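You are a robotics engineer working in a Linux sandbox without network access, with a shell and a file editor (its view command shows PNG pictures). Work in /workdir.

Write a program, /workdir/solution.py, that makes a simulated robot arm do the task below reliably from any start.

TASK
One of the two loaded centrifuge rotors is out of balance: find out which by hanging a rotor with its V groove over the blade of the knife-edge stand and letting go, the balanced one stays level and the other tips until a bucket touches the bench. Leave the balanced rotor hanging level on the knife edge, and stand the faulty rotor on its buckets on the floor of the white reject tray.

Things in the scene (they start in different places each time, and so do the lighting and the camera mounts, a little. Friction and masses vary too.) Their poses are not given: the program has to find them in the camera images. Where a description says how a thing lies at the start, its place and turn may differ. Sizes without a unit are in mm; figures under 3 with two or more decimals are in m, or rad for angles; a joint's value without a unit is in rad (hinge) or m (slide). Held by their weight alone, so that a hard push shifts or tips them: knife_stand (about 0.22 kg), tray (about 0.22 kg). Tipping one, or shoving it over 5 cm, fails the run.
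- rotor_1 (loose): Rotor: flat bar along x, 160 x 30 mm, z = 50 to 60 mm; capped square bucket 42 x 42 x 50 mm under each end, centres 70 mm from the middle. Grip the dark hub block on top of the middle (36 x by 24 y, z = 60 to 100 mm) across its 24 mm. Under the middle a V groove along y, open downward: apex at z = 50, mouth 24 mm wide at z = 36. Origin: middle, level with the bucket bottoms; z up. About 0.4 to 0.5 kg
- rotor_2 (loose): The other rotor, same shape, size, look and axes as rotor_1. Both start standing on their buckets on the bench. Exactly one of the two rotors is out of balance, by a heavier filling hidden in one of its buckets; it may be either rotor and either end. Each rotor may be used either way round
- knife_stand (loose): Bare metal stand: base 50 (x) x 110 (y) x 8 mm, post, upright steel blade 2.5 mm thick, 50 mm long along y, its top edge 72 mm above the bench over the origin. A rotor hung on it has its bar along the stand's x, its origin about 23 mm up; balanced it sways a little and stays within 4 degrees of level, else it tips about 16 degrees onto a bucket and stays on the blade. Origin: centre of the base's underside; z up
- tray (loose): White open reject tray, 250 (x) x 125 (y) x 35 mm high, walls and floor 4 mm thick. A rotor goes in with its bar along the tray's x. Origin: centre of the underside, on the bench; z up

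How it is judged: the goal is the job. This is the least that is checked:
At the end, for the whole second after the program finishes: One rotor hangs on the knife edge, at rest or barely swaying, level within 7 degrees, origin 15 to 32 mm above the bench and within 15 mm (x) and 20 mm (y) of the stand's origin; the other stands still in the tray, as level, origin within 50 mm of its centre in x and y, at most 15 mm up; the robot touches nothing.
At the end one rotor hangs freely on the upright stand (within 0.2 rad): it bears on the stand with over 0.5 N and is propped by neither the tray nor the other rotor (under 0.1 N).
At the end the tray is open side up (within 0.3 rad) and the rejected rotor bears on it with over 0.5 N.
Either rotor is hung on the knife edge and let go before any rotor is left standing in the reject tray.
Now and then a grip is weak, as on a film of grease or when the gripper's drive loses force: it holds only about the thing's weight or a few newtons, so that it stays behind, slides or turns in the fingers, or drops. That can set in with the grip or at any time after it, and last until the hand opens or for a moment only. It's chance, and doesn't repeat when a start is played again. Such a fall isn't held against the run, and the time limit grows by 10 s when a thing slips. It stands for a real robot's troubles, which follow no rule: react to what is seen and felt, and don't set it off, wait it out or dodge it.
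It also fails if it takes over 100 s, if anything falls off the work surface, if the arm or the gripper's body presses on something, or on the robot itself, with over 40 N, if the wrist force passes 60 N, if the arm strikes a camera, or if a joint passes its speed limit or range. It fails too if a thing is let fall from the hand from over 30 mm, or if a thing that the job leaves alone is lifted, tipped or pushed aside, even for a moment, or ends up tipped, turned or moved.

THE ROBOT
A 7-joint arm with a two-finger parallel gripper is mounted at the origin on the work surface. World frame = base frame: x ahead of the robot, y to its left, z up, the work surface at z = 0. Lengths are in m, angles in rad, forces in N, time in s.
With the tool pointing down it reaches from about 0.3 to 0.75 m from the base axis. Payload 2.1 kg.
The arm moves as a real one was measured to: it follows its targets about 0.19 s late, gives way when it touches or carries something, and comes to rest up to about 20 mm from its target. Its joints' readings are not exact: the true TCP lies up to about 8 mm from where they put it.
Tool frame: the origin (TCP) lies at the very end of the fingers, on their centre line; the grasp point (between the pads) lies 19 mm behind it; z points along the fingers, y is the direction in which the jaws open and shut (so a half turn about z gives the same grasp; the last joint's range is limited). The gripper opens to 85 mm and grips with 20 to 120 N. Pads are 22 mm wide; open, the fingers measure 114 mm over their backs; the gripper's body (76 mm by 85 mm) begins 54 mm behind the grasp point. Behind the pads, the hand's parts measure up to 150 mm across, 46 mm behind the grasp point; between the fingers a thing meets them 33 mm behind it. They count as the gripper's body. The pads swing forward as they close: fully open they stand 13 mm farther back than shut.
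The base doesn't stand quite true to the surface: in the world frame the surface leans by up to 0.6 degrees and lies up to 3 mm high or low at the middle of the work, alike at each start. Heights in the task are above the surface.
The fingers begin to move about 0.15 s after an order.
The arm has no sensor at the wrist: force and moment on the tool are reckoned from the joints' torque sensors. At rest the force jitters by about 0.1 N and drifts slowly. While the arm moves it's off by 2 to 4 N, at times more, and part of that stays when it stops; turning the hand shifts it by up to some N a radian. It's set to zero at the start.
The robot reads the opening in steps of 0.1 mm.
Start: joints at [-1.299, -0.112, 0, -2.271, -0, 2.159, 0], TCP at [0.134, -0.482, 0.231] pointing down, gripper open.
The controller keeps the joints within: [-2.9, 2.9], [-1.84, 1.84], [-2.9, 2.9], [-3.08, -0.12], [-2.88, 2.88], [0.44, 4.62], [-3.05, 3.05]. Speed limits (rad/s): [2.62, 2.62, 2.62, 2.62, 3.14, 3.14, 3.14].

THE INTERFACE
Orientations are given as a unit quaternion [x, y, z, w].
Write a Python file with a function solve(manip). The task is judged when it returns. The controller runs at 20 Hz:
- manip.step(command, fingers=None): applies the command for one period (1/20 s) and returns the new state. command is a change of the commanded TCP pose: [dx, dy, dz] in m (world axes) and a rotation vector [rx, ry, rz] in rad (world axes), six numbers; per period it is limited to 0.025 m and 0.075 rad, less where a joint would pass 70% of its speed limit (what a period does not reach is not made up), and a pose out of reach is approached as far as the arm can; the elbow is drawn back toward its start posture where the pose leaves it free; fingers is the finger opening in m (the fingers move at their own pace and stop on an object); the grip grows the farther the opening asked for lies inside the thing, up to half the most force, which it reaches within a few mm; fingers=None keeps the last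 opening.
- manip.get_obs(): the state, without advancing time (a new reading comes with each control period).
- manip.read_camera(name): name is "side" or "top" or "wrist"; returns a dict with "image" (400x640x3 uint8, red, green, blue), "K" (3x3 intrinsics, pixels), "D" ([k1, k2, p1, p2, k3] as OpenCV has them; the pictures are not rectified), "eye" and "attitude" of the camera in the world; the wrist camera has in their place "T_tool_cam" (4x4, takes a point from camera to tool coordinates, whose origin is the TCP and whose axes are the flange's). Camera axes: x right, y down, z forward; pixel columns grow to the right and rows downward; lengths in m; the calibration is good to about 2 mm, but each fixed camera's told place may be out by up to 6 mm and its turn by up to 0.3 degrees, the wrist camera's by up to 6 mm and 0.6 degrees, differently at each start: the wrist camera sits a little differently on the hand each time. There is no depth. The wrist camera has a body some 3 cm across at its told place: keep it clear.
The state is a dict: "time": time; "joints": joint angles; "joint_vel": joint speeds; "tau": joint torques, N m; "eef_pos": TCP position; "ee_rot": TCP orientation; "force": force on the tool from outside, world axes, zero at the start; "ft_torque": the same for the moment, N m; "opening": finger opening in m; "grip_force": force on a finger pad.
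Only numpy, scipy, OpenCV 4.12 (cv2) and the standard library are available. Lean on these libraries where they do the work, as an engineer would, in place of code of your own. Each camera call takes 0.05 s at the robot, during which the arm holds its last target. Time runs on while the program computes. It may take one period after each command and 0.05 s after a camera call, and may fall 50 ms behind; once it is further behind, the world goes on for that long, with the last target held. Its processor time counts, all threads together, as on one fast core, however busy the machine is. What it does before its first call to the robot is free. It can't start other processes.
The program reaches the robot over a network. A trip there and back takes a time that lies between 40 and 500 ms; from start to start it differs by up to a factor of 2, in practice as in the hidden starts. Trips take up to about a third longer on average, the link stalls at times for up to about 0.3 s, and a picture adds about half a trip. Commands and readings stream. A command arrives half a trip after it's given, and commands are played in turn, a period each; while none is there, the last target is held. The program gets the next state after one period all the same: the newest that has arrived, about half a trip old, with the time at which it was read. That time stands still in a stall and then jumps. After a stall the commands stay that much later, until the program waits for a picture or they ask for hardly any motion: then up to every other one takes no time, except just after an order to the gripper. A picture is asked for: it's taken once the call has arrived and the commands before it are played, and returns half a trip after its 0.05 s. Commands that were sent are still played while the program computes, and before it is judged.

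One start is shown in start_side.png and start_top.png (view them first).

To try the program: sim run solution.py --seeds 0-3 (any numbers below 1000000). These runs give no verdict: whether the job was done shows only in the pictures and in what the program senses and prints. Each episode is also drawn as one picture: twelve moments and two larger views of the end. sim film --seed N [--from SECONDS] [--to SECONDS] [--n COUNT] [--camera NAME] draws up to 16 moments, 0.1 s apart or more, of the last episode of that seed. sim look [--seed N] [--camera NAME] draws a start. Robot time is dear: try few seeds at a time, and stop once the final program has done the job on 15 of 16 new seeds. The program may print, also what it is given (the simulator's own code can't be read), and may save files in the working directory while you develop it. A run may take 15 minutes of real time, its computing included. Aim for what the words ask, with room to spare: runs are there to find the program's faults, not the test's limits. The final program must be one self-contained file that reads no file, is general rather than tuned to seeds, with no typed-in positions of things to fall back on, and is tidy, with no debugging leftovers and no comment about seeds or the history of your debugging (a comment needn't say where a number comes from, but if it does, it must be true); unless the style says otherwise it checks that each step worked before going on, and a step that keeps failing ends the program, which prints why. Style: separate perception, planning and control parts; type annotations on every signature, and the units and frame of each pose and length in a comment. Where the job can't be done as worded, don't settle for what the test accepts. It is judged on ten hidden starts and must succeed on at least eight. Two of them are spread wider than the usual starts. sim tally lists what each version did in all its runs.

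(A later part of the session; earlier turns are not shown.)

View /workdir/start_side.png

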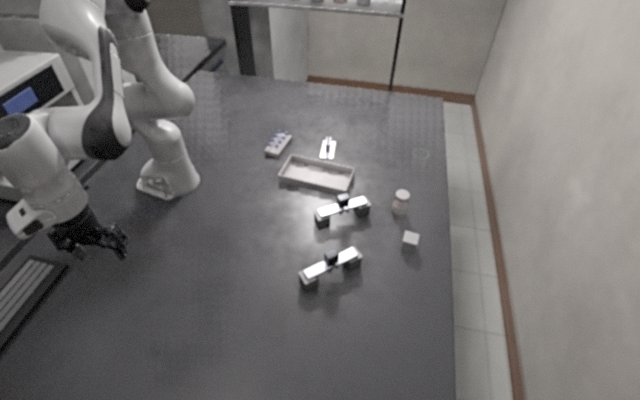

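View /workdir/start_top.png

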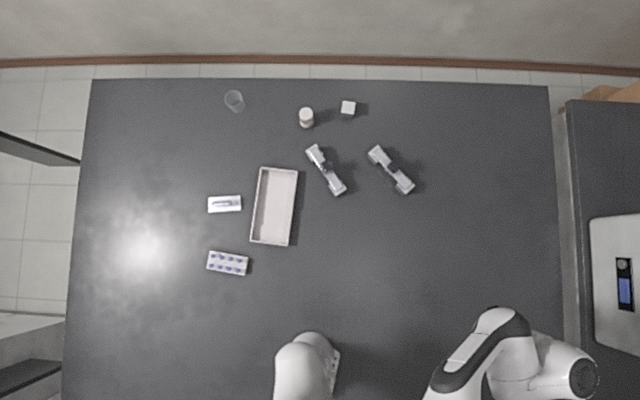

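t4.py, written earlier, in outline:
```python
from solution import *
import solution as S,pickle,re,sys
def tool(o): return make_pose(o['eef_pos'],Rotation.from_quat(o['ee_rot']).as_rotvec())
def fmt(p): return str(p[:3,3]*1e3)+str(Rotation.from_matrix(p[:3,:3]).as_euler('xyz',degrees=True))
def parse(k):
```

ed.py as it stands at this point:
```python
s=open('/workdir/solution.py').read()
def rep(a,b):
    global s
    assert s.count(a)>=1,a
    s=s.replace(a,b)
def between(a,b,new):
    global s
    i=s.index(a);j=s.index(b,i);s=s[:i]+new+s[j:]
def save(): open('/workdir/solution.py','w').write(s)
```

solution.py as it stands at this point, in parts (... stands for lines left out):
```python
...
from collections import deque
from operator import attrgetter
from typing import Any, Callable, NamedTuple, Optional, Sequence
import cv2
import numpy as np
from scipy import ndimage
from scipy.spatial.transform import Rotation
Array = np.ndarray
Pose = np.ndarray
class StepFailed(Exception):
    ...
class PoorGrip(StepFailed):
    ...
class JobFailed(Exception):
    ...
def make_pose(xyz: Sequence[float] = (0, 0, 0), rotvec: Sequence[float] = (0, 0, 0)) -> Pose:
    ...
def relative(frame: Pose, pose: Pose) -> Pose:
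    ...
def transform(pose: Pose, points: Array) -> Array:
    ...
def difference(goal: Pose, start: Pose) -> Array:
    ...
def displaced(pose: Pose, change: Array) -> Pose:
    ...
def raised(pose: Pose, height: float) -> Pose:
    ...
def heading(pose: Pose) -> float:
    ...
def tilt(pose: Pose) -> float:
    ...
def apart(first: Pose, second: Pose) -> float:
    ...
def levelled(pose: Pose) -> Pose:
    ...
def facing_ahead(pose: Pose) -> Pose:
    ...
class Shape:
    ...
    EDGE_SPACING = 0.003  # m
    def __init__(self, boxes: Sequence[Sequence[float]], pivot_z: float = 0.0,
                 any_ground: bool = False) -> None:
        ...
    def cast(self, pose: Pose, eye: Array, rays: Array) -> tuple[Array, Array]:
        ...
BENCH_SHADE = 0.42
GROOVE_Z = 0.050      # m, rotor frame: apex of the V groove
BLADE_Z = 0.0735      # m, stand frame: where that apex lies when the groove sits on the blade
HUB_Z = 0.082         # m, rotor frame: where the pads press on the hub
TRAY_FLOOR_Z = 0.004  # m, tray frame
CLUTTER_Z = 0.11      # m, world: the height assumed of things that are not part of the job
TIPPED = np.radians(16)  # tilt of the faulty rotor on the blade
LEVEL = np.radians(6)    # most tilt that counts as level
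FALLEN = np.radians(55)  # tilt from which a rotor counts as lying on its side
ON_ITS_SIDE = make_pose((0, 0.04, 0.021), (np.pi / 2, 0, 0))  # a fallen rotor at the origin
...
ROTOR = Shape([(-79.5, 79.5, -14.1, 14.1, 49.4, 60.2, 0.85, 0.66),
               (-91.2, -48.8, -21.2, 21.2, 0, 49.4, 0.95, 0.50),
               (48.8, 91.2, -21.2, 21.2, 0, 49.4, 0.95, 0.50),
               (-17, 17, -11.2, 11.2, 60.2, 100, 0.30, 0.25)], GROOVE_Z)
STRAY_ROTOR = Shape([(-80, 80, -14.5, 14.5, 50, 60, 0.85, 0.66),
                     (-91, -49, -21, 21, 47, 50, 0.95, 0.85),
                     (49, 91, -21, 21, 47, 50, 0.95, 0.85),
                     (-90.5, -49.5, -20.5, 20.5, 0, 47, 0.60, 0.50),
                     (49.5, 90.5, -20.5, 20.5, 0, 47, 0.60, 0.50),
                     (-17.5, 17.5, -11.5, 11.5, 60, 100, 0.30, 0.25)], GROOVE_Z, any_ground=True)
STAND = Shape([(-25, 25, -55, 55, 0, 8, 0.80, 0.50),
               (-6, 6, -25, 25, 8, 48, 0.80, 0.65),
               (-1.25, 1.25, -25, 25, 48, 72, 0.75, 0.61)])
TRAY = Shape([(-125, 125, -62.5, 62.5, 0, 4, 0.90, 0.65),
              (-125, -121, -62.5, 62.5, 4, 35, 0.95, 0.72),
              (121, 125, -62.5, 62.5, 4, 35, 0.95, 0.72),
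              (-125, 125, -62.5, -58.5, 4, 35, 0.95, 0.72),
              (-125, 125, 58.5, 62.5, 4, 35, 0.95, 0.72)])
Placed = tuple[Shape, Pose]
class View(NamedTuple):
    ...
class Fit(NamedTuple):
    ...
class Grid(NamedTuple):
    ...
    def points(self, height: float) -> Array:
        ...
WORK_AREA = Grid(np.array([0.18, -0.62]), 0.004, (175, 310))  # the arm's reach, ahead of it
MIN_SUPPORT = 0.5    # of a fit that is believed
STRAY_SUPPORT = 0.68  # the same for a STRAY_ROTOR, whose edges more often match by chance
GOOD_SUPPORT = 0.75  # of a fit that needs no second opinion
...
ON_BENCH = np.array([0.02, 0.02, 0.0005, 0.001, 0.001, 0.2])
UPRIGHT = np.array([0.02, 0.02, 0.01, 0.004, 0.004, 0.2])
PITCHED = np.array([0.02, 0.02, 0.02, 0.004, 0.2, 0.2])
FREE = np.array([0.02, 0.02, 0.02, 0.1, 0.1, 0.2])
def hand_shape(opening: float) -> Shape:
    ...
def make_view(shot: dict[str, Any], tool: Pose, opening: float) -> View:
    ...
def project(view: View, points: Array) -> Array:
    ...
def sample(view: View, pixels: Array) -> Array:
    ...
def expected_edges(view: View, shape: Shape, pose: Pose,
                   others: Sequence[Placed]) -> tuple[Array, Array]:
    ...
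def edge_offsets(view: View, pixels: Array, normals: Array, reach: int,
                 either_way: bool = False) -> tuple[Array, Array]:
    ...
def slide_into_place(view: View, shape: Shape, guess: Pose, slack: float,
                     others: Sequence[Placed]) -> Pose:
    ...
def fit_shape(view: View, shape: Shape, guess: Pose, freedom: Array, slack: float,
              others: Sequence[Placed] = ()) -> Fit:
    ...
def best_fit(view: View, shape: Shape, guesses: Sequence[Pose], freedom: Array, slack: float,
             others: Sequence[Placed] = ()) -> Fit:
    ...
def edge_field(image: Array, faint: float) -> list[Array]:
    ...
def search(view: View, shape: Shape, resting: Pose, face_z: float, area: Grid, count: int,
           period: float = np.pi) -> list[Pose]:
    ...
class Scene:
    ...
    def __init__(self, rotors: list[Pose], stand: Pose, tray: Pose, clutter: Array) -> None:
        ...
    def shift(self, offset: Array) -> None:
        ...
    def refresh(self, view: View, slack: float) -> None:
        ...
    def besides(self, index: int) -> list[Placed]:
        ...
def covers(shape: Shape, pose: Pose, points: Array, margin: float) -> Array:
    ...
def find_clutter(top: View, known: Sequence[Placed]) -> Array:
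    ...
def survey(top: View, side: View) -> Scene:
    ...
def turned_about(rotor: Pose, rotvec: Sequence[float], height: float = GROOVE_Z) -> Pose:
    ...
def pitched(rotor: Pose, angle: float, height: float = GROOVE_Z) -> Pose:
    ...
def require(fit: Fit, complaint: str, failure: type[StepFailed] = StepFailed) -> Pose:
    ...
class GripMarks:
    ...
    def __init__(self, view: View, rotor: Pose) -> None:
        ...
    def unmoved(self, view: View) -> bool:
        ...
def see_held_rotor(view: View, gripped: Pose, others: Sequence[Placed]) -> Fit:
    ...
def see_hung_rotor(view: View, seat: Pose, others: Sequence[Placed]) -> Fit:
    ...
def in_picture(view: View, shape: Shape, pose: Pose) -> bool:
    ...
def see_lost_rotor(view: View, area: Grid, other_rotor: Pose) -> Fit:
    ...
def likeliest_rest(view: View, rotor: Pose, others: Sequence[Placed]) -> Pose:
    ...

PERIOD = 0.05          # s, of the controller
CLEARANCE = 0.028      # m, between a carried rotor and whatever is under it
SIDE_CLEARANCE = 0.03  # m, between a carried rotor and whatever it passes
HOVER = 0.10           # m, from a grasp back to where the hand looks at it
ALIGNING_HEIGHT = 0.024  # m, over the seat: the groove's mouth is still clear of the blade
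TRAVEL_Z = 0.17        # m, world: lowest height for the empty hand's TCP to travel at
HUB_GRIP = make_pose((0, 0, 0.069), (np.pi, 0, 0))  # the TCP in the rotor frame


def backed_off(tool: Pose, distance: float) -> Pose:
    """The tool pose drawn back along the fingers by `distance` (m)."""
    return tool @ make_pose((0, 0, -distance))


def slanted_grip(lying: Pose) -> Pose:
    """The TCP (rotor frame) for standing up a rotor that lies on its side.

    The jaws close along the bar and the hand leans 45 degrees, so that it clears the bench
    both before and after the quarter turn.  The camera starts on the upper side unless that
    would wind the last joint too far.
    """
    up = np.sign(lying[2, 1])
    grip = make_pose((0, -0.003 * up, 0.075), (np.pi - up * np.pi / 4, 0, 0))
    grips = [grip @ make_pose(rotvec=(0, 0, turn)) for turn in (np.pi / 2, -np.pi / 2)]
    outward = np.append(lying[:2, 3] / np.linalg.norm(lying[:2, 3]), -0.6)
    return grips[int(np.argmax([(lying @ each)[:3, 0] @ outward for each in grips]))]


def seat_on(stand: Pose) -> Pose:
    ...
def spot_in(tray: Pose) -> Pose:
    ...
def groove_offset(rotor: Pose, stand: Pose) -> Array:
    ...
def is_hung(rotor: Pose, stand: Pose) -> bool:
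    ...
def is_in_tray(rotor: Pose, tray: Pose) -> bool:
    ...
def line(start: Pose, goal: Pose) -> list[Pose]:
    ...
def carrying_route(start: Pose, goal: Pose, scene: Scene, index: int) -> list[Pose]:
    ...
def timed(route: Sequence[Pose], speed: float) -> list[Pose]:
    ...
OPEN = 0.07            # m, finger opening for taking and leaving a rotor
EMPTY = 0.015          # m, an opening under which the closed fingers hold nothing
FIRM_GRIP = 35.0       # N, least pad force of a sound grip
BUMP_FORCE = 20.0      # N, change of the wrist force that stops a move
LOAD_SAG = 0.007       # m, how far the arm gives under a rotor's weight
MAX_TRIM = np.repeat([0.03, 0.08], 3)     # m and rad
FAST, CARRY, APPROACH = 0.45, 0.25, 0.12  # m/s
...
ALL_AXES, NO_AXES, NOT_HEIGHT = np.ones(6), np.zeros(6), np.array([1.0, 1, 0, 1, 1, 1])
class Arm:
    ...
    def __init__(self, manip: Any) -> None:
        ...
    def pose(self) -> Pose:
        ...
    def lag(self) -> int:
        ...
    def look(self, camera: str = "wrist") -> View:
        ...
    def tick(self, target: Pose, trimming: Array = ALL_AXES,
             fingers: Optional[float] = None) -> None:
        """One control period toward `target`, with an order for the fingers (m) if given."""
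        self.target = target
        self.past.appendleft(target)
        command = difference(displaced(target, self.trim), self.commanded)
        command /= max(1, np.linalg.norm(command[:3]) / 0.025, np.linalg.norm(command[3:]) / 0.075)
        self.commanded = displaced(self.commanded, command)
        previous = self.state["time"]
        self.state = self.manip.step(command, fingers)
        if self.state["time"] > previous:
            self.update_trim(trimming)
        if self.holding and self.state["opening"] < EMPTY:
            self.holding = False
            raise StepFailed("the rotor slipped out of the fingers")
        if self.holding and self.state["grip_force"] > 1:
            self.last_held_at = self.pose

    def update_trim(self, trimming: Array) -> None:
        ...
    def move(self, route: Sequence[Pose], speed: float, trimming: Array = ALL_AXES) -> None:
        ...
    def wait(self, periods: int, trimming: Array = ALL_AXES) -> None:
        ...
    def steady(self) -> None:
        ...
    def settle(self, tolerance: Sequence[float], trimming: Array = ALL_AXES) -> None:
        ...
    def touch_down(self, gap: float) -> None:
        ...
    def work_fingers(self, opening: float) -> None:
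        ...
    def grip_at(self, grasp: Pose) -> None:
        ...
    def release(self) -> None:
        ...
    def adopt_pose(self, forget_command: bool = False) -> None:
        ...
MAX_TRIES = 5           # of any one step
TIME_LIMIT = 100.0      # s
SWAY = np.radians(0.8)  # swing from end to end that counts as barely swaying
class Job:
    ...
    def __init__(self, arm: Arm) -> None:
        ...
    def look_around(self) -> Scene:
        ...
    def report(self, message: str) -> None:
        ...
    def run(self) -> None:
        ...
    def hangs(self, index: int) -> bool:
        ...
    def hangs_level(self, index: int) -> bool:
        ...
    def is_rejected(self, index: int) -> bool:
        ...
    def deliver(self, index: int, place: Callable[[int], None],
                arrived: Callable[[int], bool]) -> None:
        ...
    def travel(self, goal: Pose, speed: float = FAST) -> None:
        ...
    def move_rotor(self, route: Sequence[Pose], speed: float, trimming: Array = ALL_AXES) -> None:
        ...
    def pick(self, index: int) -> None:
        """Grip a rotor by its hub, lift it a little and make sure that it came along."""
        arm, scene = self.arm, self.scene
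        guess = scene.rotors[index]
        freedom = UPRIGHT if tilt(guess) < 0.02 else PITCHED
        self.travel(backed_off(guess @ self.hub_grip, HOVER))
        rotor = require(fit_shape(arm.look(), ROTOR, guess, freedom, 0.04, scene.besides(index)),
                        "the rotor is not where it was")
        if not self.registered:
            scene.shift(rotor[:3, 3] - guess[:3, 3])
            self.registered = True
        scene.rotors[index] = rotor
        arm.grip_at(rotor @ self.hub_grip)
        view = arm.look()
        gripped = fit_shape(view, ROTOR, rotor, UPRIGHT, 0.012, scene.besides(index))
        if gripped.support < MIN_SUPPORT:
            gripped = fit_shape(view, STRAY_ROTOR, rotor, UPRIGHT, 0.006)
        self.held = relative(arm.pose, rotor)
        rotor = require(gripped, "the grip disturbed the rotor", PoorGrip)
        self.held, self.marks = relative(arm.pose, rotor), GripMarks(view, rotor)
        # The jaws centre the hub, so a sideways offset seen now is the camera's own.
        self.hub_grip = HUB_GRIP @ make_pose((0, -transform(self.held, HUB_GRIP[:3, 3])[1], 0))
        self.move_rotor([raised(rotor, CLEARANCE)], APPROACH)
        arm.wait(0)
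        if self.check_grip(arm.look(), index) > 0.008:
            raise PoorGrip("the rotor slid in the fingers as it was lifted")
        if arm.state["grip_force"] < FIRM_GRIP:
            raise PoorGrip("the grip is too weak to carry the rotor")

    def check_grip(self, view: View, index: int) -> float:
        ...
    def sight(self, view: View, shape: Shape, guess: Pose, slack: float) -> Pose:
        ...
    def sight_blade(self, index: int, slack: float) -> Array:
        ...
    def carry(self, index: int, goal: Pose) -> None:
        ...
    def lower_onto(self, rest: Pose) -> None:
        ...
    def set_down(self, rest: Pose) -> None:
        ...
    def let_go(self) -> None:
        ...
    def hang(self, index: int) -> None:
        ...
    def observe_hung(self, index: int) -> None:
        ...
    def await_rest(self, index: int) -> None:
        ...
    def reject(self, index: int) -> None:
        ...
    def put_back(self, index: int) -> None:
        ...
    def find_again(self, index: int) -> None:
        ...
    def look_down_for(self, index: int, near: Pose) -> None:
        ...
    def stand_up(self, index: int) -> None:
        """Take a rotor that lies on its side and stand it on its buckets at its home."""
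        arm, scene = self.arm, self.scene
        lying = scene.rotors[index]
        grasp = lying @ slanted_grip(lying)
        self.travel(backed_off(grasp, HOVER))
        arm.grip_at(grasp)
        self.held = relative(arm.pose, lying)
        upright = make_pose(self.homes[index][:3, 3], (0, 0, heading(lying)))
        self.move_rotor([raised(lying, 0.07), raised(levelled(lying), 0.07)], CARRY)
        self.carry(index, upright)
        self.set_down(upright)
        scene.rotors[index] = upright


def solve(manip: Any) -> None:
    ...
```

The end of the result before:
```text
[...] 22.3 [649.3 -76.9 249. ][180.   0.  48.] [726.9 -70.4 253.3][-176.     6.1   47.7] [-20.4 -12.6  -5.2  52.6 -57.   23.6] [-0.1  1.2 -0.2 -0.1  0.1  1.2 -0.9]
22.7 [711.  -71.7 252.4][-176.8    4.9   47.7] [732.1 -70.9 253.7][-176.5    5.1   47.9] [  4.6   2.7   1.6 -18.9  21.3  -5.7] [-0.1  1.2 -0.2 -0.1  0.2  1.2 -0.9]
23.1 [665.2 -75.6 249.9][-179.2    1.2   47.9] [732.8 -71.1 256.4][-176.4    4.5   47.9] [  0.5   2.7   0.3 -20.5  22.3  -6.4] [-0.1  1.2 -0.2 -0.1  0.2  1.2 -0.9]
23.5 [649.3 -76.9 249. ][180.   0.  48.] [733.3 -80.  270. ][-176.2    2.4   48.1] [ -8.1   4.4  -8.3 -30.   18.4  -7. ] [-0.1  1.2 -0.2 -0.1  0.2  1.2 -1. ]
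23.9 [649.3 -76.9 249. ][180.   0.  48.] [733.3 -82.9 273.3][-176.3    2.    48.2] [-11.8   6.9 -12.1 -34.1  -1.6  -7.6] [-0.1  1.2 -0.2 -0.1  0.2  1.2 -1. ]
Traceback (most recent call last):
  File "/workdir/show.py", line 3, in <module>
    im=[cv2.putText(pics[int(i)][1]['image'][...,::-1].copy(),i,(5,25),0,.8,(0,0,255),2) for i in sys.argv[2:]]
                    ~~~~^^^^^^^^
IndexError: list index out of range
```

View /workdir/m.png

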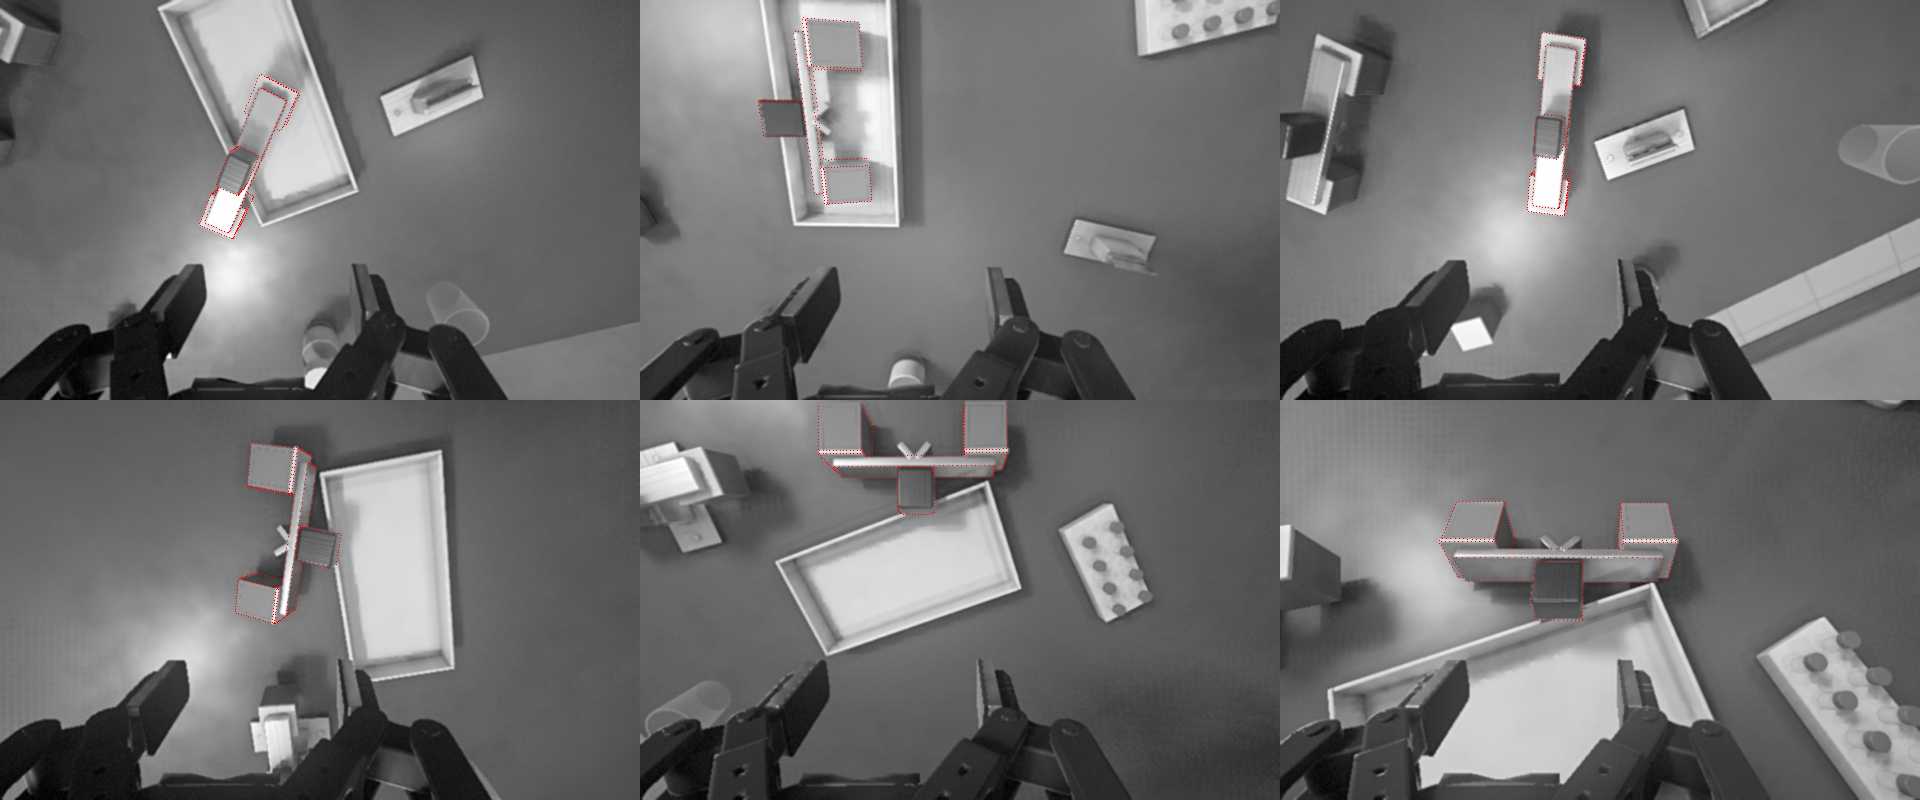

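```bash
cd /workdir; python3 - <<'E'
from t4 import *
def fk(q):
    T=np.eye(4);o=[]
    for (a,d,al),t in zip([(0,.333,0),(0,0,-1),(0,.316,1),(.0825,0,1),(-.0825,.384,-1),(0,0,1),(.088,0,1)],q):
        T=T@make_pose((a,0,0),(al*np.pi/2,0,0))@make_pose((0,0,d),(0,0,t));o.append(T)
    return o
log,pics=pickle.load(open('rec/16.pkl','rb'))
for t,tr,f,o in log[:300:25]:
    F=fk(o['joints']);print(relative(F[6],tool(o))[:3,3]*1e3,'%.3f q4 %.2f'%(np.linalg.norm(F[5][:3,3]-(0,0,.333)),o['joints'][3]))
E
```

```text
[ -0.   -0.  280.4] 0.449 q4 -2.27
[ -0.   -0.  280.4] 0.433 q4 -2.33
[ -0.   -0.  280.4] 0.568 q4 -1.79
[ -0.   -0.  280.4] 0.571 q4 -1.78
[ -0.   -0.  280.4] 0.563 q4 -1.82
[ -0.   -0.  280.4] 0.563 q4 -1.82
[ -0.   -0.  280.4] 0.582 q4 -1.73
[ -0.   -0.  280.4] 0.579 q4 -1.74
[  0.   -0.  280.4] 0.597 q4 -1.65
[ -0.   -0.  280.4] 0.610 q4 -1.59
[  0.   -0.  280.4] 0.693 q4 -1.01
[  0.    0.  280.4] 0.719 q4 -0.54
```

```bash
cd /workdir; python3 - <<'E'
from ed import *
rep('''def slanted_grip''','''def stretch(tool: Pose) -> float:
    """Distance (m) from the arm's shoulder to its wrist with the TCP at `tool`."""
    elbow_room = transform(tool, np.array([0, 0, -WRIST_TO_TCP])) - (0, 0, SHOULDER_Z)
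    local = elbow_room @ tool[:3, :3]
    return float(np.hypot(np.linalg.norm(local[:2]) - WRIST_OFFSET, local[2]))


def within_reach(rotor: Pose, grip: Pose) -> Pose:
    """`grip` (TCP in the rotor frame), leant about the jaws' axis as far as reach demands."""
    leans = [0.0] + [sign * lean for lean in (0.1, 0.2, 0.3, 0.4) for sign in (1, -1)]
    grips = [backed_off(pitched(grip, lean, -0.013), 0.008 * abs(lean)) for lean in leans]
    stretches = [stretch(backed_off(rotor @ each, HOVER)) for each in grips]
    return grips[int(np.argmin(np.maximum(stretches, MAX_STRETCH - 0.025)))]


def slanted_grip'''.replace("elbow_room","from_shoulder"))
rep("HUB_GRIP = ","SHOULDER_Z, WRIST_OFFSET, WRIST_TO_TCP = 0.333, 0.088, 0.28  # m, the arm's build\nMAX_STRETCH = 0.705    # m, a little short of where the elbow locks straight\nHUB_GRIP = ")
rep('''        command = difference(displaced(target, self.trim), self.commanded)
''','''        wanted = displaced(target, self.trim)
        wanted[:2, 3] *= 1 - max(0, stretch(wanted) - MAX_STRETCH) / np.linalg.norm(wanted[:2, 3])
        command = difference(wanted, self.commanded)
''')
rep("        self.travel(backed_off(guess @ self.hub_grip, HOVER))","        grip = within_reach(guess, self.hub_grip)\n        self.travel(backed_off(guess @ grip, HOVER))")
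rep("arm.grip_at(rotor @ self.hub_grip)","arm.grip_at(rotor @ grip)")
rep("lying @ slanted_grip(lying)","lying @ within_reach(lying, slanted_grip(lying))")
save()
E
cat solution.py
```

```text
"""Find the unbalanced centrifuge rotor on the knife edge and put it in the reject tray.

Lengths are in m, angles in rad, forces in N, times in s, and image measures in pixels.
A Pose is a 4x4 matrix taking points from a thing's own frame to the world (base) frame,
unless its comment names another frame.  The things' frames are those of the task text.
The parts, in order: geometry, perception, planning, control, and the job that uses them.
"""
from collections import deque
from operator import attrgetter
from typing import Any, Callable, NamedTuple, Optional, Sequence

import cv2
import numpy as np
from scipy import ndimage
from scipy.spatial.transform import Rotation

Array = np.ndarray
Pose = np.ndarray


class StepFailed(Exception):
    """A step did not work, and may be tried again."""


class PoorGrip(StepFailed):
    """The fingers still hold a rotor, but not well enough to go on."""


class JobFailed(Exception):
    """The job cannot go on."""


# ======================================== Geometry ========================================

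def make_pose(xyz: Sequence[float] = (0, 0, 0), rotvec: Sequence[float] = (0, 0, 0)) -> Pose:
    """Pose from a position (m) and a rotation vector (rad), both in the parent frame."""
    pose = np.eye(4)
    pose[:3, :3] = cv2.Rodrigues(np.array(rotvec, float))[0]
    pose[:3, 3] = xyz
    return pose


def relative(frame: Pose, pose: Pose) -> Pose:
    """`pose` as seen from `frame`."""
    return np.linalg.solve(frame, pose)


def transform(pose: Pose, points: Array) -> Array:
    """Points (m) taken from the pose's own frame to its parent frame."""
    return points @ pose[:3, :3].T + pose[:3, 3]


def difference(goal: Pose, start: Pose) -> Array:
    """Shift (m) and rotation vector (rad) from `start` to `goal`, in the parent's axes."""
    turn = Rotation.from_matrix(goal[:3, :3] @ start[:3, :3].T).as_rotvec()
    return np.concatenate([goal[:3, 3] - start[:3, 3], turn])


def displaced(pose: Pose, change: Array) -> Pose:
    """`pose` after a shift (m) and a turn about its origin (rad), in the parent's axes."""
    moved = make_pose(pose[:3, 3] + change[:3], change[3:])
    moved[:3, :3] = moved[:3, :3] @ pose[:3, :3]
    return moved


def raised(pose: Pose, height: float) -> Pose:
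    """`pose` moved up by `height` (m, world z)."""
    return make_pose((0, 0, height)) @ pose


def heading(pose: Pose) -> float:
    """Direction of the pose's x axis about the parent's z (rad)."""
    return float(np.arctan2(pose[1, 0], pose[0, 0]))


def tilt(pose: Pose) -> float:
    """Angle between the pose's z axis and the parent's (rad)."""
    return float(np.arccos(np.clip(pose[2, 2], -1, 1)))


def apart(first: Pose, second: Pose) -> float:
    """Horizontal distance between two origins (m)."""
    return float(np.linalg.norm(first[:2, 3] - second[:2, 3]))


def levelled(pose: Pose) -> Pose:
    """The upright pose with the same origin and heading."""
    return make_pose(pose[:3, 3], (0, 0, heading(pose)))


def facing_ahead(pose: Pose) -> Pose:
    """Of a symmetric thing's two equal poses, the one whose x axis has a part along +x."""
    return pose if pose[0, 0] >= 0 else pose @ make_pose(rotvec=(0, 0, np.pi))


class Shape:
    """A thing made of boxes, with sample points along their edges (m, the thing's frame).

    A box is (x0, x1, y0, y1, z0, z1) in mm, then the brightness (0 to 1) expected of a
    face that looks up and of one that looks sideways.  Fits turn the thing about the point
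    `pivot_z` (m) up its z axis.  With `any_ground`, faint edges are used too and either side
    of an edge may be the brighter one, which is less exact but works on any background.
    """

    EDGE_SPACING = 0.003  # m

    def __init__(self, boxes: Sequence[Sequence[float]], pivot_z: float = 0.0,
                 any_ground: bool = False) -> None:
        self.any_ground = any_ground
        table = np.array(boxes, float)
        self.low, self.high = table[:, 0:6:2] / 1000, table[:, 1:6:2] / 1000
        self.top_shade, self.side_shade = table[:, 6], table[:, 7]
        self.pivot = np.array([0, 0, pivot_z])
        points, tangents = [], []
        for low, high in zip(self.low, self.high):
            for axis in range(3):
                count = int(np.clip((high - low)[axis] / self.EDGE_SPACING, 1, 36))
                along = (np.arange(count) + 0.5) / count
                unit = np.stack(np.meshgrid(along, [0, 1], [0, 1]), -1).reshape(-1, 3)
                points.append(low + np.roll(unit, axis, 1) * (high - low))
                tangents.append(np.tile(np.eye(3)[axis], (len(unit), 1)))
        self.points, self.tangents = np.vstack(points), np.vstack(tangents)

    def cast(self, pose: Pose, eye: Array, rays: Array) -> tuple[Array, Array]:
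        """Where world rays from `eye` hit (in ray lengths, inf if not), and the shade there."""
        start = (eye - pose[:3, 3]) @ pose[:3, :3]
        local = (rays @ pose[:3, :3]).T + 1e-12
        first = (self.low - start)[:, :, None] / local
        second = (self.high - start)[:, :, None] / local
        entries = np.minimum(first, second)
        reach = entries.max(1)
        reach[(reach > np.maximum(first, second).min(1)) | (reach < 0)] = np.inf
        box, ray = reach.argmin(0), np.arange(len(rays))
        axis = entries[box, :, ray].argmax(1)
        faces_up = -np.sign(local[axis, ray]) * pose[2, axis] > 0.7
        shade = np.where(faces_up, self.top_shade[box], self.side_shade[box])
        return reach[box, ray], np.where(np.isfinite(reach[box, ray]), shade, BENCH_SHADE)


BENCH_SHADE = 0.42
GROOVE_Z = 0.050      # m, rotor frame: apex of the V groove
BLADE_Z = 0.0735      # m, stand frame: where that apex lies when the groove sits on the blade
HUB_Z = 0.082         # m, rotor frame: where the pads press on the hub
TRAY_FLOOR_Z = 0.004  # m, tray frame
CLUTTER_Z = 0.11      # m, world: the height assumed of things that are not part of the job
TIPPED = np.radians(16)  # tilt of the faulty rotor on the blade
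LEVEL = np.radians(6)    # most tilt that counts as level
FALLEN = np.radians(55)  # tilt from which a rotor counts as lying on its side
ON_ITS_SIDE = make_pose((0, 0.04, 0.021), (np.pi / 2, 0, 0))  # a fallen rotor at the origin

# The bar and the hub have rounded edges, so they look a little smaller than they measure.
ROTOR = Shape([(-79.5, 79.5, -14.1, 14.1, 49.4, 60.2, 0.85, 0.66),
               (-91.2, -48.8, -21.2, 21.2, 0, 49.4, 0.95, 0.50),
               (48.8, 91.2, -21.2, 21.2, 0, 49.4, 0.95, 0.50),
               (-17, 17, -11.2, 11.2, 60.2, 100, 0.30, 0.25)], GROOVE_Z)
STRAY_ROTOR = Shape([(-80, 80, -14.5, 14.5, 50, 60, 0.85, 0.66),
                     (-91, -49, -21, 21, 47, 50, 0.95, 0.85),
                     (49, 91, -21, 21, 47, 50, 0.95, 0.85),
                     (-90.5, -49.5, -20.5, 20.5, 0, 47, 0.60, 0.50),
                     (49.5, 90.5, -20.5, 20.5, 0, 47, 0.60, 0.50),
                     (-17.5, 17.5, -11.5, 11.5, 60, 100, 0.30, 0.25)], GROOVE_Z, any_ground=True)
STAND = Shape([(-25, 25, -55, 55, 0, 8, 0.80, 0.50),
               (-6, 6, -25, 25, 8, 48, 0.80, 0.65),
               (-1.25, 1.25, -25, 25, 48, 72, 0.75, 0.61)])
TRAY = Shape([(-125, 125, -62.5, 62.5, 0, 4, 0.90, 0.65),
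              (-125, -121, -62.5, 62.5, 4, 35, 0.95, 0.72),
              (121, 125, -62.5, 62.5, 4, 35, 0.95, 0.72),
              (-125, 125, -62.5, -58.5, 4, 35, 0.95, 0.72),
              (-125, 125, 58.5, 62.5, 4, 35, 0.95, 0.72)])

Placed = tuple[Shape, Pose]


# ======================================= Perception =======================================

class View(NamedTuple):
    """An undistorted picture."""
    gray: Array                   # smoothed brightness, 0 to 255
    intrinsics: Array             # 3x3, pixels
    camera: Pose
    hand: tuple[Placed, ...]      # the parts of the robot that hide some of the picture


class Fit(NamedTuple):
    """A thing's pose, and the share of its expected edges that the picture shows there."""
    pose: Pose
    support: float


class Grid(NamedTuple):
    """A horizontal raster; rows run along world x and columns along world y."""
    corner: Array                 # m, world xy of the first cell
    cell: float                   # m
    shape: tuple[int, int]

    def points(self, height: float) -> Array:
        """The cells' positions (m, world) at `height` (m, world z)."""
        xy = self.corner + self.cell * np.moveaxis(np.indices(self.shape), 0, -1)
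        return np.dstack([xy, np.full(self.shape, height)])


WORK_AREA = Grid(np.array([0.18, -0.62]), 0.004, (175, 310))  # the arm's reach, ahead of it
MIN_SUPPORT = 0.5    # of a fit that is believed
STRAY_SUPPORT = 0.68  # the same for a STRAY_ROTOR, whose edges more often match by chance
GOOD_SUPPORT = 0.75  # of a fit that needs no second opinion

# How far a fit may stray from its guess: along (m) and about (rad) the thing's x, y and z.
ON_BENCH = np.array([0.02, 0.02, 0.0005, 0.001, 0.001, 0.2])
UPRIGHT = np.array([0.02, 0.02, 0.01, 0.004, 0.004, 0.2])
PITCHED = np.array([0.02, 0.02, 0.02, 0.004, 0.2, 0.2])
FREE = np.array([0.02, 0.02, 0.02, 0.1, 0.1, 0.2])


def hand_shape(opening: float) -> Shape:
    """Generous outline of the gripper (tool frame) at a finger opening (m)."""
    inner, outer = 500 * opening - 3, 500 * opening + 22  # mm
    return Shape([(-16, 16, inner, outer, -70, 2, 0, 0),
                  (-16, 16, -outer, -inner, -70, 2, 0, 0),
                  (-24, 24, -80, 80, -110, -70, 0, 0)])


def make_view(shot: dict[str, Any], tool: Pose, opening: float) -> View:
    """A View from a camera reading, taken with the TCP at `tool` and this opening (m)."""
    intrinsics = np.array(shot["K"], float)
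    gray = cv2.cvtColor(np.asarray(shot["image"], np.uint8), cv2.COLOR_RGB2GRAY)
    gray = cv2.undistort(gray.astype(np.float32), intrinsics, np.array(shot["D"], float))
    gray = cv2.GaussianBlur(gray, (0, 0), 0.7)
    if "T_tool_cam" in shot:
        hand = ((hand_shape(opening), tool),)
        return View(gray, intrinsics, tool @ np.array(shot["T_tool_cam"]), hand)
    camera = make_pose(shot["eye"], Rotation.from_quat(shot["attitude"]).as_rotvec())
    return View(gray, intrinsics, camera, ())


def project(view: View, points: Array) -> Array:
    """Pixels (column, row) of points (m, world)."""
    pixels = (points - view.camera[:3, 3]) @ (view.camera[:3, :3] @ view.intrinsics.T)
    return pixels[..., :2] / np.maximum(pixels[..., 2:], 1e-3)


def sample(view: View, pixels: Array) -> Array:
    """Brightness at a 2-D array of pixels."""
    if pixels.size == 0:
        return np.zeros(pixels.shape[:2], np.float32)
    return cv2.remap(view.gray, pixels.astype(np.float32), None, cv2.INTER_LINEAR,
                     borderMode=cv2.BORDER_REPLICATE)


def expected_edges(view: View, shape: Shape, pose: Pose,
                   others: Sequence[Placed]) -> tuple[Array, Array]:
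    """Visible points (m, world) on contrasty edges, and image normals to the bright side.

    `others` are the things that may hide the shape or form its background.
    """
    eye = view.camera[:3, 3]
    points = transform(pose, shape.points)
    pixels = project(view, points)
    keep = np.all((pixels > 4) & (pixels < np.array(view.gray.shape[::-1]) - 5), axis=1)
    for other, other_pose in ((shape, pose), *view.hand, *others):
        keep[keep] = other.cast(other_pose, eye, points[keep] - eye)[0] > 0.9995
    points = points[keep]
    rays = points - eye
    across = np.cross(shape.tangents[keep] @ pose[:3, :3].T, rays) / view.intrinsics[0, 0]
    either_side = np.vstack([rays + across, rays - across])
    hits = np.array([other.cast(at, eye, either_side) for other, at in ((shape, pose), *others)])
    shades = hits[hits[:, 0].argmin(0), 1, np.arange(len(either_side))]
    contrast = shades[:len(rays)] - shades[len(rays):]
    normals = (project(view, points + across) - pixels[keep]) * np.sign(contrast)[:, None]
    length = np.linalg.norm(normals, axis=1)
    keep = (np.abs(contrast) > (0.06 if shape.any_ground else 0.2)) & (length > 0.3)
    return points[keep], normals[keep] / length[keep, None]


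def edge_offsets(view: View, pixels: Array, normals: Array, reach: int,
                 either_way: bool = False) -> tuple[Array, Array]:
    """Distance (pixels) along each normal to the best rising edge, and whether there is one.

    With `either_way`, falling edges count as well.
    """
    steps = np.arange(-reach - 2, reach + 3)
    profile = sample(view, pixels[:, None] + steps[:, None] * normals[:, None])
    slope = (profile[:, 2:] - profile[:, :-2]) / 2
    slope = np.abs(slope) if either_way else slope
    before, middle, after = slope[:, :-2], slope[:, 1:-1], slope[:, 2:]
    peaks = np.where((middle >= before) & (middle > after) & (middle > 3), middle, 0)
    best = (np.sqrt(peaks) / (1 + 0.5 * (steps[2:-2] / reach) ** 2)).argmax(1)
    at = np.arange(len(best)), best
    bend = np.minimum(before[at] - 2 * middle[at] + after[at], -1e-6)
    found = peaks[at] > 0
    return np.where(found, best - reach + (before[at] - after[at]) / (2 * bend), 0), found


def slide_into_place(view: View, shape: Shape, guess: Pose, slack: float,
                     others: Sequence[Placed]) -> Pose:
    """The horizontal shift of `guess`, up to `slack` (m), that lays most edges on edges."""
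    points, normals = expected_edges(view, shape, guess, others)
    if len(points) == 0:
        return guess
    few = slice(None, None, 1 + len(points) // 100)
    step = 2 * np.linalg.norm(points.mean(0) - view.camera[:3, 3]) / view.intrinsics[0, 0]
    span = step * np.arange(-int(slack / step), int(slack / step) + 1)
    shifts = np.stack(np.meshgrid(span, span, 0.0), -1).reshape(-1, 3)
    pixels = project(view, points[few] + shifts[:, None])
    rise = sample(view, pixels + 2 * normals[few]) - sample(view, pixels - 2 * normals[few])
    rise = np.abs(rise) * 2 if shape.any_ground else rise
    return make_pose(shifts[np.tanh(rise / 40).sum(1).argmax()]) @ guess


def fit_shape(view: View, shape: Shape, guess: Pose, freedom: Array, slack: float,
              others: Sequence[Placed] = ()) -> Fit:
    """Align the shape's edges with the picture's, from a guess out by up to `slack` (m)."""
    focal, axes, eye = view.intrinsics[0, 0], view.camera[:3, :3], view.camera[:3, 3]
    pose, strayed, support = slide_into_place(view, shape, guess, slack, others), np.zeros(6), 0.0
    tolerance = 1.5 if view.hand else 1.0  # pixels; close up, rounded edges are less definite
    for reach in (8, 5, 3, 3, 2) if view.hand and slack else (3, 2, 2):
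        points, normals = expected_edges(view, shape, pose, others)
        if len(points) < 25:
            return Fit(guess, 0.0)
        pixels = project(view, points)
        offsets, found = edge_offsets(view, pixels, normals, reach, shape.any_ground)
        outward = np.sum(normals * (pixels - view.intrinsics[:2, 2]), axis=1)
        gradient = np.column_stack([focal * normals, -outward]) @ axes.T
< truncated lines 323-809 >
...losed on nothing")
        self.holding = True
        self.trim[2] += LOAD_SAG

    def release(self) -> None:
        """Open the fingers."""
        self.holding = False
        self.work_fingers(OPEN)

    def adopt_pose(self, forget_command: bool = False) -> None:
        """Take the resting arm's present pose as its target, without moving it.

        `forget_command` is for when the robot has cut commands short, so that their sum no
        longer tells what it is holding to.
        """
        self.target = self.pose
        if forget_command:
            self.commanded = self.pose
        self.trim = difference(self.commanded, self.target)
        self.past.extendleft([self.target] * self.past.maxlen)


# ======================================== The job =========================================

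MAX_TRIES = 5           # of any one step
TIME_LIMIT = 100.0      # s
SWAY = np.radians(0.8)  # swing from end to end that counts as barely swaying


class Job:
    """Hangs a rotor to learn which one is faulty, then brings each to its place."""

    def __init__(self, arm: Arm) -> None:
        self.arm = arm
        self.scene = self.look_around()
        self.parking = arm.pose               # a TCP pose that leaves the top camera's view free
        self.homes = list(self.scene.rotors)  # free places on the bench, one for each rotor
        self.registered = False   # whether the scene has been shifted to agree with the wrist
        self.hub_grip = HUB_GRIP  # TCP in the rotor frame, corrected for the camera's mounting
        self.held = np.linalg.inv(HUB_GRIP)  # the carried rotor in the tool frame
        self.marks: Optional[GripMarks] = None

    def look_around(self) -> Scene:
        """Survey the bench with the fixed cameras."""
        for _ in range(MAX_TRIES):
            try:
                return survey(self.arm.look("top"), self.arm.look("side"))
            except StepFailed as failure:
                self.report(str(failure))
        raise JobFailed("the fixed cameras do not show all the things")

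    def report(self, message: str) -> None:
        """Print a message with the robot's time."""
        print(f"[{self.arm.state['time']:5.1f} s] {message}")

    def run(self) -> None:
        """Do the whole job."""
        scene = self.scene
        tested = int(np.argmin([apart(rotor, scene.stand) for rotor in scene.rotors]))
        self.deliver(tested, self.hang, self.hangs)
        angle = tilt(scene.rotors[tested])
        self.report(f"the first rotor hangs {np.degrees(angle):.1f} degrees from level")
        balanced = tested if angle < TIPPED / 2 else 1 - tested
        self.deliver(1 - balanced, self.reject, self.is_rejected)
        if not self.hangs_level(balanced):
            self.deliver(balanced, self.hang, self.hangs_level)
        self.await_rest(balanced)
        if not self.hangs_level(balanced):
            raise JobFailed("the balanced rotor has not stayed level on the blade")
        self.report("done: the balanced rotor hangs level and the faulty one is in the tray")

    def hangs(self, index: int) -> bool:
        """Whether the rotor was last seen with its groove on the blade."""
        return is_hung(self.scene.rotors[index], self.scene.stand)

    def hangs_level(self, index: int) -> bool:
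        """Whether the rotor was last seen hanging level on the blade."""
        return self.hangs(index) and tilt(self.scene.rotors[index]) < LEVEL

    def is_rejected(self, index: int) -> bool:
        """Whether the rotor was last seen standing in the tray."""
        return is_in_tray(self.scene.rotors[index], self.scene.tray)

    def deliver(self, index: int, place: Callable[[int], None],
                arrived: Callable[[int], bool]) -> None:
        """Pick a rotor up and `place` it, starting over from wherever a mishap leaves it."""
        mishap: Optional[StepFailed] = None
        for _ in range(MAX_TRIES):
            try:
                if isinstance(mishap, PoorGrip):
                    self.put_back(index)
                elif mishap and not self.arm.holding:
                    self.find_again(index)
                    if arrived(index):
                        return
                if not self.arm.holding:
                    if tilt(self.scene.rotors[index]) > FALLEN:
                        self.stand_up(index)
                    self.pick(index)
                place(index)
                if not arrived(index):
                    raise StepFailed("the rotor did not stay where it was put")
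                return
            except StepFailed as failure:
                mishap = failure
                self.report(str(failure))
        raise JobFailed(f"{MAX_TRIES} tries to move a rotor failed; the last time, {mishap}")

    def travel(self, goal: Pose, speed: float = FAST) -> None:
        """Bring the open hand to rest at `goal`, over everything, at up to `speed` (m/s)."""
        arm = self.arm
        arm.tick(arm.target, fingers=OPEN)
        for pace in (speed, APPROACH):
            over = [raised(pose, max(0, TRAVEL_Z - pose[2, 3])) for pose in (arm.target, goal)]
            arm.move([*over, goal], pace)
            arm.steady()
            error = difference(goal, arm.pose)
            if np.linalg.norm(error[:3]) < 0.025 and np.linalg.norm(error[3:]) < 0.06:
                return
            arm.adopt_pose(forget_command=True)
        raise StepFailed("the arm cannot reach the place")

    def move_rotor(self, route: Sequence[Pose], speed: float, trimming: Array = ALL_AXES) -> None:
        """Take the held rotor through the poses of `route` at up to `speed` (m/s)."""
        grip = np.linalg.inv(self.held)
        self.arm.move([pose @ grip for pose in route], speed, trimming)

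    def pick(self, index: int) -> None:
        """Grip a rotor by its hub, lift it a little and make sure that it came along."""
        arm, scene = self.arm, self.scene
        guess = scene.rotors[index]
        freedom = UPRIGHT if tilt(guess) < 0.02 else PITCHED
        grip = within_reach(guess, self.hub_grip)
        self.travel(backed_off(guess @ grip, HOVER))
        rotor = require(fit_shape(arm.look(), ROTOR, guess, freedom, 0.04, scene.besides(index)),
                        "the rotor is not where it was")
        if not self.registered:
            scene.shift(rotor[:3, 3] - guess[:3, 3])
            self.registered = True
        scene.rotors[index] = rotor
        arm.grip_at(rotor @ grip)
        view = arm.look()
        gripped = fit_shape(view, ROTOR, rotor, UPRIGHT, 0.012, scene.besides(index))
        if gripped.support < MIN_SUPPORT:
            gripped = fit_shape(view, STRAY_ROTOR, rotor, UPRIGHT, 0.006)
        self.held = relative(arm.pose, rotor)
        rotor = require(gripped, "the grip disturbed the rotor", PoorGrip)
        self.held, self.marks = relative(arm.pose, rotor), GripMarks(view, rotor)
        # The jaws centre the hub, so a sideways offset seen now is the camera's own.
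        self.hub_grip = HUB_GRIP @ make_pose((0, -transform(self.held, HUB_GRIP[:3, 3])[1], 0))
        self.move_rotor([raised(rotor, CLEARANCE)], APPROACH)
        arm.wait(0)
        if self.check_grip(arm.look(), index) > 0.008:
            raise PoorGrip("the rotor slid in the fingers as it was lifted")
        if arm.state["grip_force"] < FIRM_GRIP:
            raise PoorGrip("the grip is too weak to carry the rotor")

    def check_grip(self, view: View, index: int) -> float:
        """Update the held rotor's pose; returns how far (m) it has moved in the fingers."""
        if self.marks and self.marks.unmoved(view):
            return 0.0
        expected = self.arm.pose @ self.held
        seen = require(see_held_rotor(view, expected, self.scene.besides(index)),
                       "the rotor does not sit properly in the hand", PoorGrip)
        self.held, self.marks = relative(self.arm.pose, seen), GripMarks(view, seen)
        motion = transform(seen, ROTOR.points) - transform(expected, ROTOR.points)
        return float(np.linalg.norm(motion, axis=1).max())

    def sight(self, view: View, shape: Shape, guess: Pose, slack: float) -> Pose:
        """Find the stand or tray under the held rotor, within `slack` (m) of `guess`."""
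        others = [(ROTOR, self.arm.pose @ self.held)]
        guesses = [levelled(guess) @ make_pose(rotvec=(0, 0, yaw)) for yaw in (0, 0.15, -0.15)]
        return require(best_fit(view, shape, guesses, UPRIGHT, slack, others),
                       "the place for the rotor is not to be seen")

    def sight_blade(self, index: int, slack: float) -> Array:
        """Find the stand (within `slack`, m) and the held rotor; returns their groove_offset."""
        view = self.arm.look()
        self.check_grip(view, index)
        self.scene.stand = self.sight(view, STAND, self.scene.stand, slack)
        return groove_offset(self.arm.pose @ self.held, self.scene.stand)

    def carry(self, index: int, goal: Pose) -> None:
        """Bring the held rotor over `goal`."""
        self.move_rotor(carrying_route(self.arm.target @ self.held, goal, self.scene, index), CARRY)
        self.arm.steady()

    def lower_onto(self, rest: Pose) -> None:
        """Lower the held rotor from just over `rest` until its weight is off the arm."""
        self.arm.touch_down((self.arm.pose @ self.held)[2, 3] - rest[2, 3])

    def set_down(self, rest: Pose) -> None:
        """Set the held rotor down at `rest`, from anywhere above it, and let go."""
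        self.move_rotor([raised(rest, 0.022)], APPROACH)
        self.arm.settle((0.005, 0.005, 0.005), NOT_HEIGHT)
        self.lower_onto(rest)
        self.let_go()

    def let_go(self) -> None:
        """Open the fingers and draw the hand back to where it sees the whole rotor."""
        self.arm.release()
        self.arm.adopt_pose()
        self.arm.move([backed_off(self.arm.target, HOVER)], CARRY)
        self.arm.steady()

    def hang(self, index: int) -> None:
        """Hang the held rotor on the blade, let go and see how it comes to lie."""
        arm, scene = self.arm, self.scene
        self.carry(index, seat_on(scene.stand))
        self.sight_blade(index, 0.04)
        aligned = False
        for _ in range(MAX_TRIES):
            self.move_rotor([raised(seat_on(scene.stand), ALIGNING_HEIGHT)], APPROACH, NOT_HEIGHT)
            if aligned:
                break
            arm.settle((0.002, 0.003, 0.003), NOT_HEIGHT)
            aligned = np.all(np.abs(self.sight_blade(index, 0.008)[:2]) < (0.003, 0.005))
        else:
            raise StepFailed("the groove would not line up with the blade")
        self.lower_onto(seat_on(scene.stand))
        self.sight_blade(index, 0.008)
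        if not is_hung(arm.pose @ self.held, scene.stand):
            raise StepFailed("the groove did not seat on the blade")
        self.let_go()
        self.observe_hung(index)

    def observe_hung(self, index: int) -> None:
        """See, from over the stand, how the rotor lies on it."""
        scene, view = self.scene, self.arm.look()
        fit = see_hung_rotor(view, seat_on(scene.stand), scene.besides(index))
        scene.rotors[index] = require(fit, "the rotor is not to be seen on the stand")
        scene.refresh(view, 0.01)

    def await_rest(self, index: int) -> None:
        """Watch the hanging rotor until it barely sways, as long as there is time."""
        arm, scene = self.arm, self.scene
        self.travel(backed_off(seat_on(scene.stand) @ self.hub_grip, HOVER))
        self.observe_hung(index)
        deadline = min(arm.state["time"] + 20, TIME_LIMIT - 5)
        slopes: list[float] = []
        while arm.state["time"] < deadline and (len(slopes) < 7 or np.ptp(slopes[-7:]) > SWAY):
            fit = fit_shape(arm.look(), ROTOR, scene.rotors[index], PITCHED, 0.003,
                            scene.besides(index))
            slopes.append(fit.pose[2, 0])

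    def reject(self, index: int) -> None:
        """Stand the held rotor in the tray, let go and see how it stands."""
        arm, scene = self.arm, self.scene
        self.carry(index, spot_in(scene.tray))
        scene.tray = self.sight(arm.look(), TRAY, scene.tray, 0.04)
        self.set_down(spot_in(scene.tray))
        fit = fit_shape(arm.look(), ROTOR, spot_in(scene.tray), UPRIGHT, 0.03, scene.besides(index))
        scene.rotors[index] = require(fit, "the rotor is not to be seen in the tray")

    def put_back(self, index: int) -> None:
        """Set a badly held rotor down where it was just lifted from, or else at its home."""
        rest = self.scene.rotors[index]
        if apart(self.arm.pose @ self.held, rest) > 0.04:
            rest = self.homes[index]
            self.carry(index, rest)
        self.set_down(rest)

    def find_again(self, index: int) -> None:
        """Find a rotor that got away: near the hand, or else by way of the top camera."""
        arm, scene = self.arm, self.scene
        near = arm.pose if apart(arm.pose, arm.last_held_at) > 0.15 else arm.last_held_at
        arm.release()
        try:
            self.look_down_for(index, near)
        except StepFailed:
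            self.travel(self.parking)
            fit = see_lost_rotor(arm.look("top"), WORK_AREA, scene.rotors[1 - index])
            self.look_down_for(index, require(fit, "the rotor is nowhere to be seen"))

    def look_down_for(self, index: int, near: Pose) -> None:
        """Search for a rotor with the wrist camera, from high over `near`."""
        scene = self.scene
        below = make_pose((*near[:2, 3], 0), (0, 0, heading(facing_ahead(self.arm.target))))
        self.travel(below @ make_pose((0.02, 0, 0.18)) @ HUB_GRIP)
        view = self.arm.look()
        area = Grid(near[:2, 3] - 0.2, 0.004, (100, 100))
        fit = see_lost_rotor(view, area, scene.rotors[1 - index])
        if fit.support < STRAY_SUPPORT:
            raise StepFailed("the rotor is not to be seen under the hand")
        scene.rotors[index] = likeliest_rest(view, fit.pose, scene.besides(index))
        scene.refresh(view, 0.05)

    def stand_up(self, index: int) -> None:
        """Take a rotor that lies on its side and stand it on its buckets at its home."""
        arm, scene = self.arm, self.scene
        lying = scene.rotors[index]
        grasp = lying @ within_reach(lying, slanted_grip(lying))
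        self.travel(backed_off(grasp, HOVER))
        arm.grip_at(grasp)
        self.held = relative(arm.pose, lying)
        upright = make_pose(self.homes[index][:3, 3], (0, 0, heading(lying)))
        self.move_rotor([raised(lying, 0.07), raised(levelled(lying), 0.07)], CARRY)
        self.carry(index, upright)
        self.set_down(upright)
        scene.rotors[index] = upright


def solve(manip: Any) -> None:
    """Entry point: do the job, or print why it had to be given up."""
    try:
        Job(Arm(manip)).run()
    except (JobFailed, StepFailed) as failure:
        print(f"Giving up: {failure}")
```

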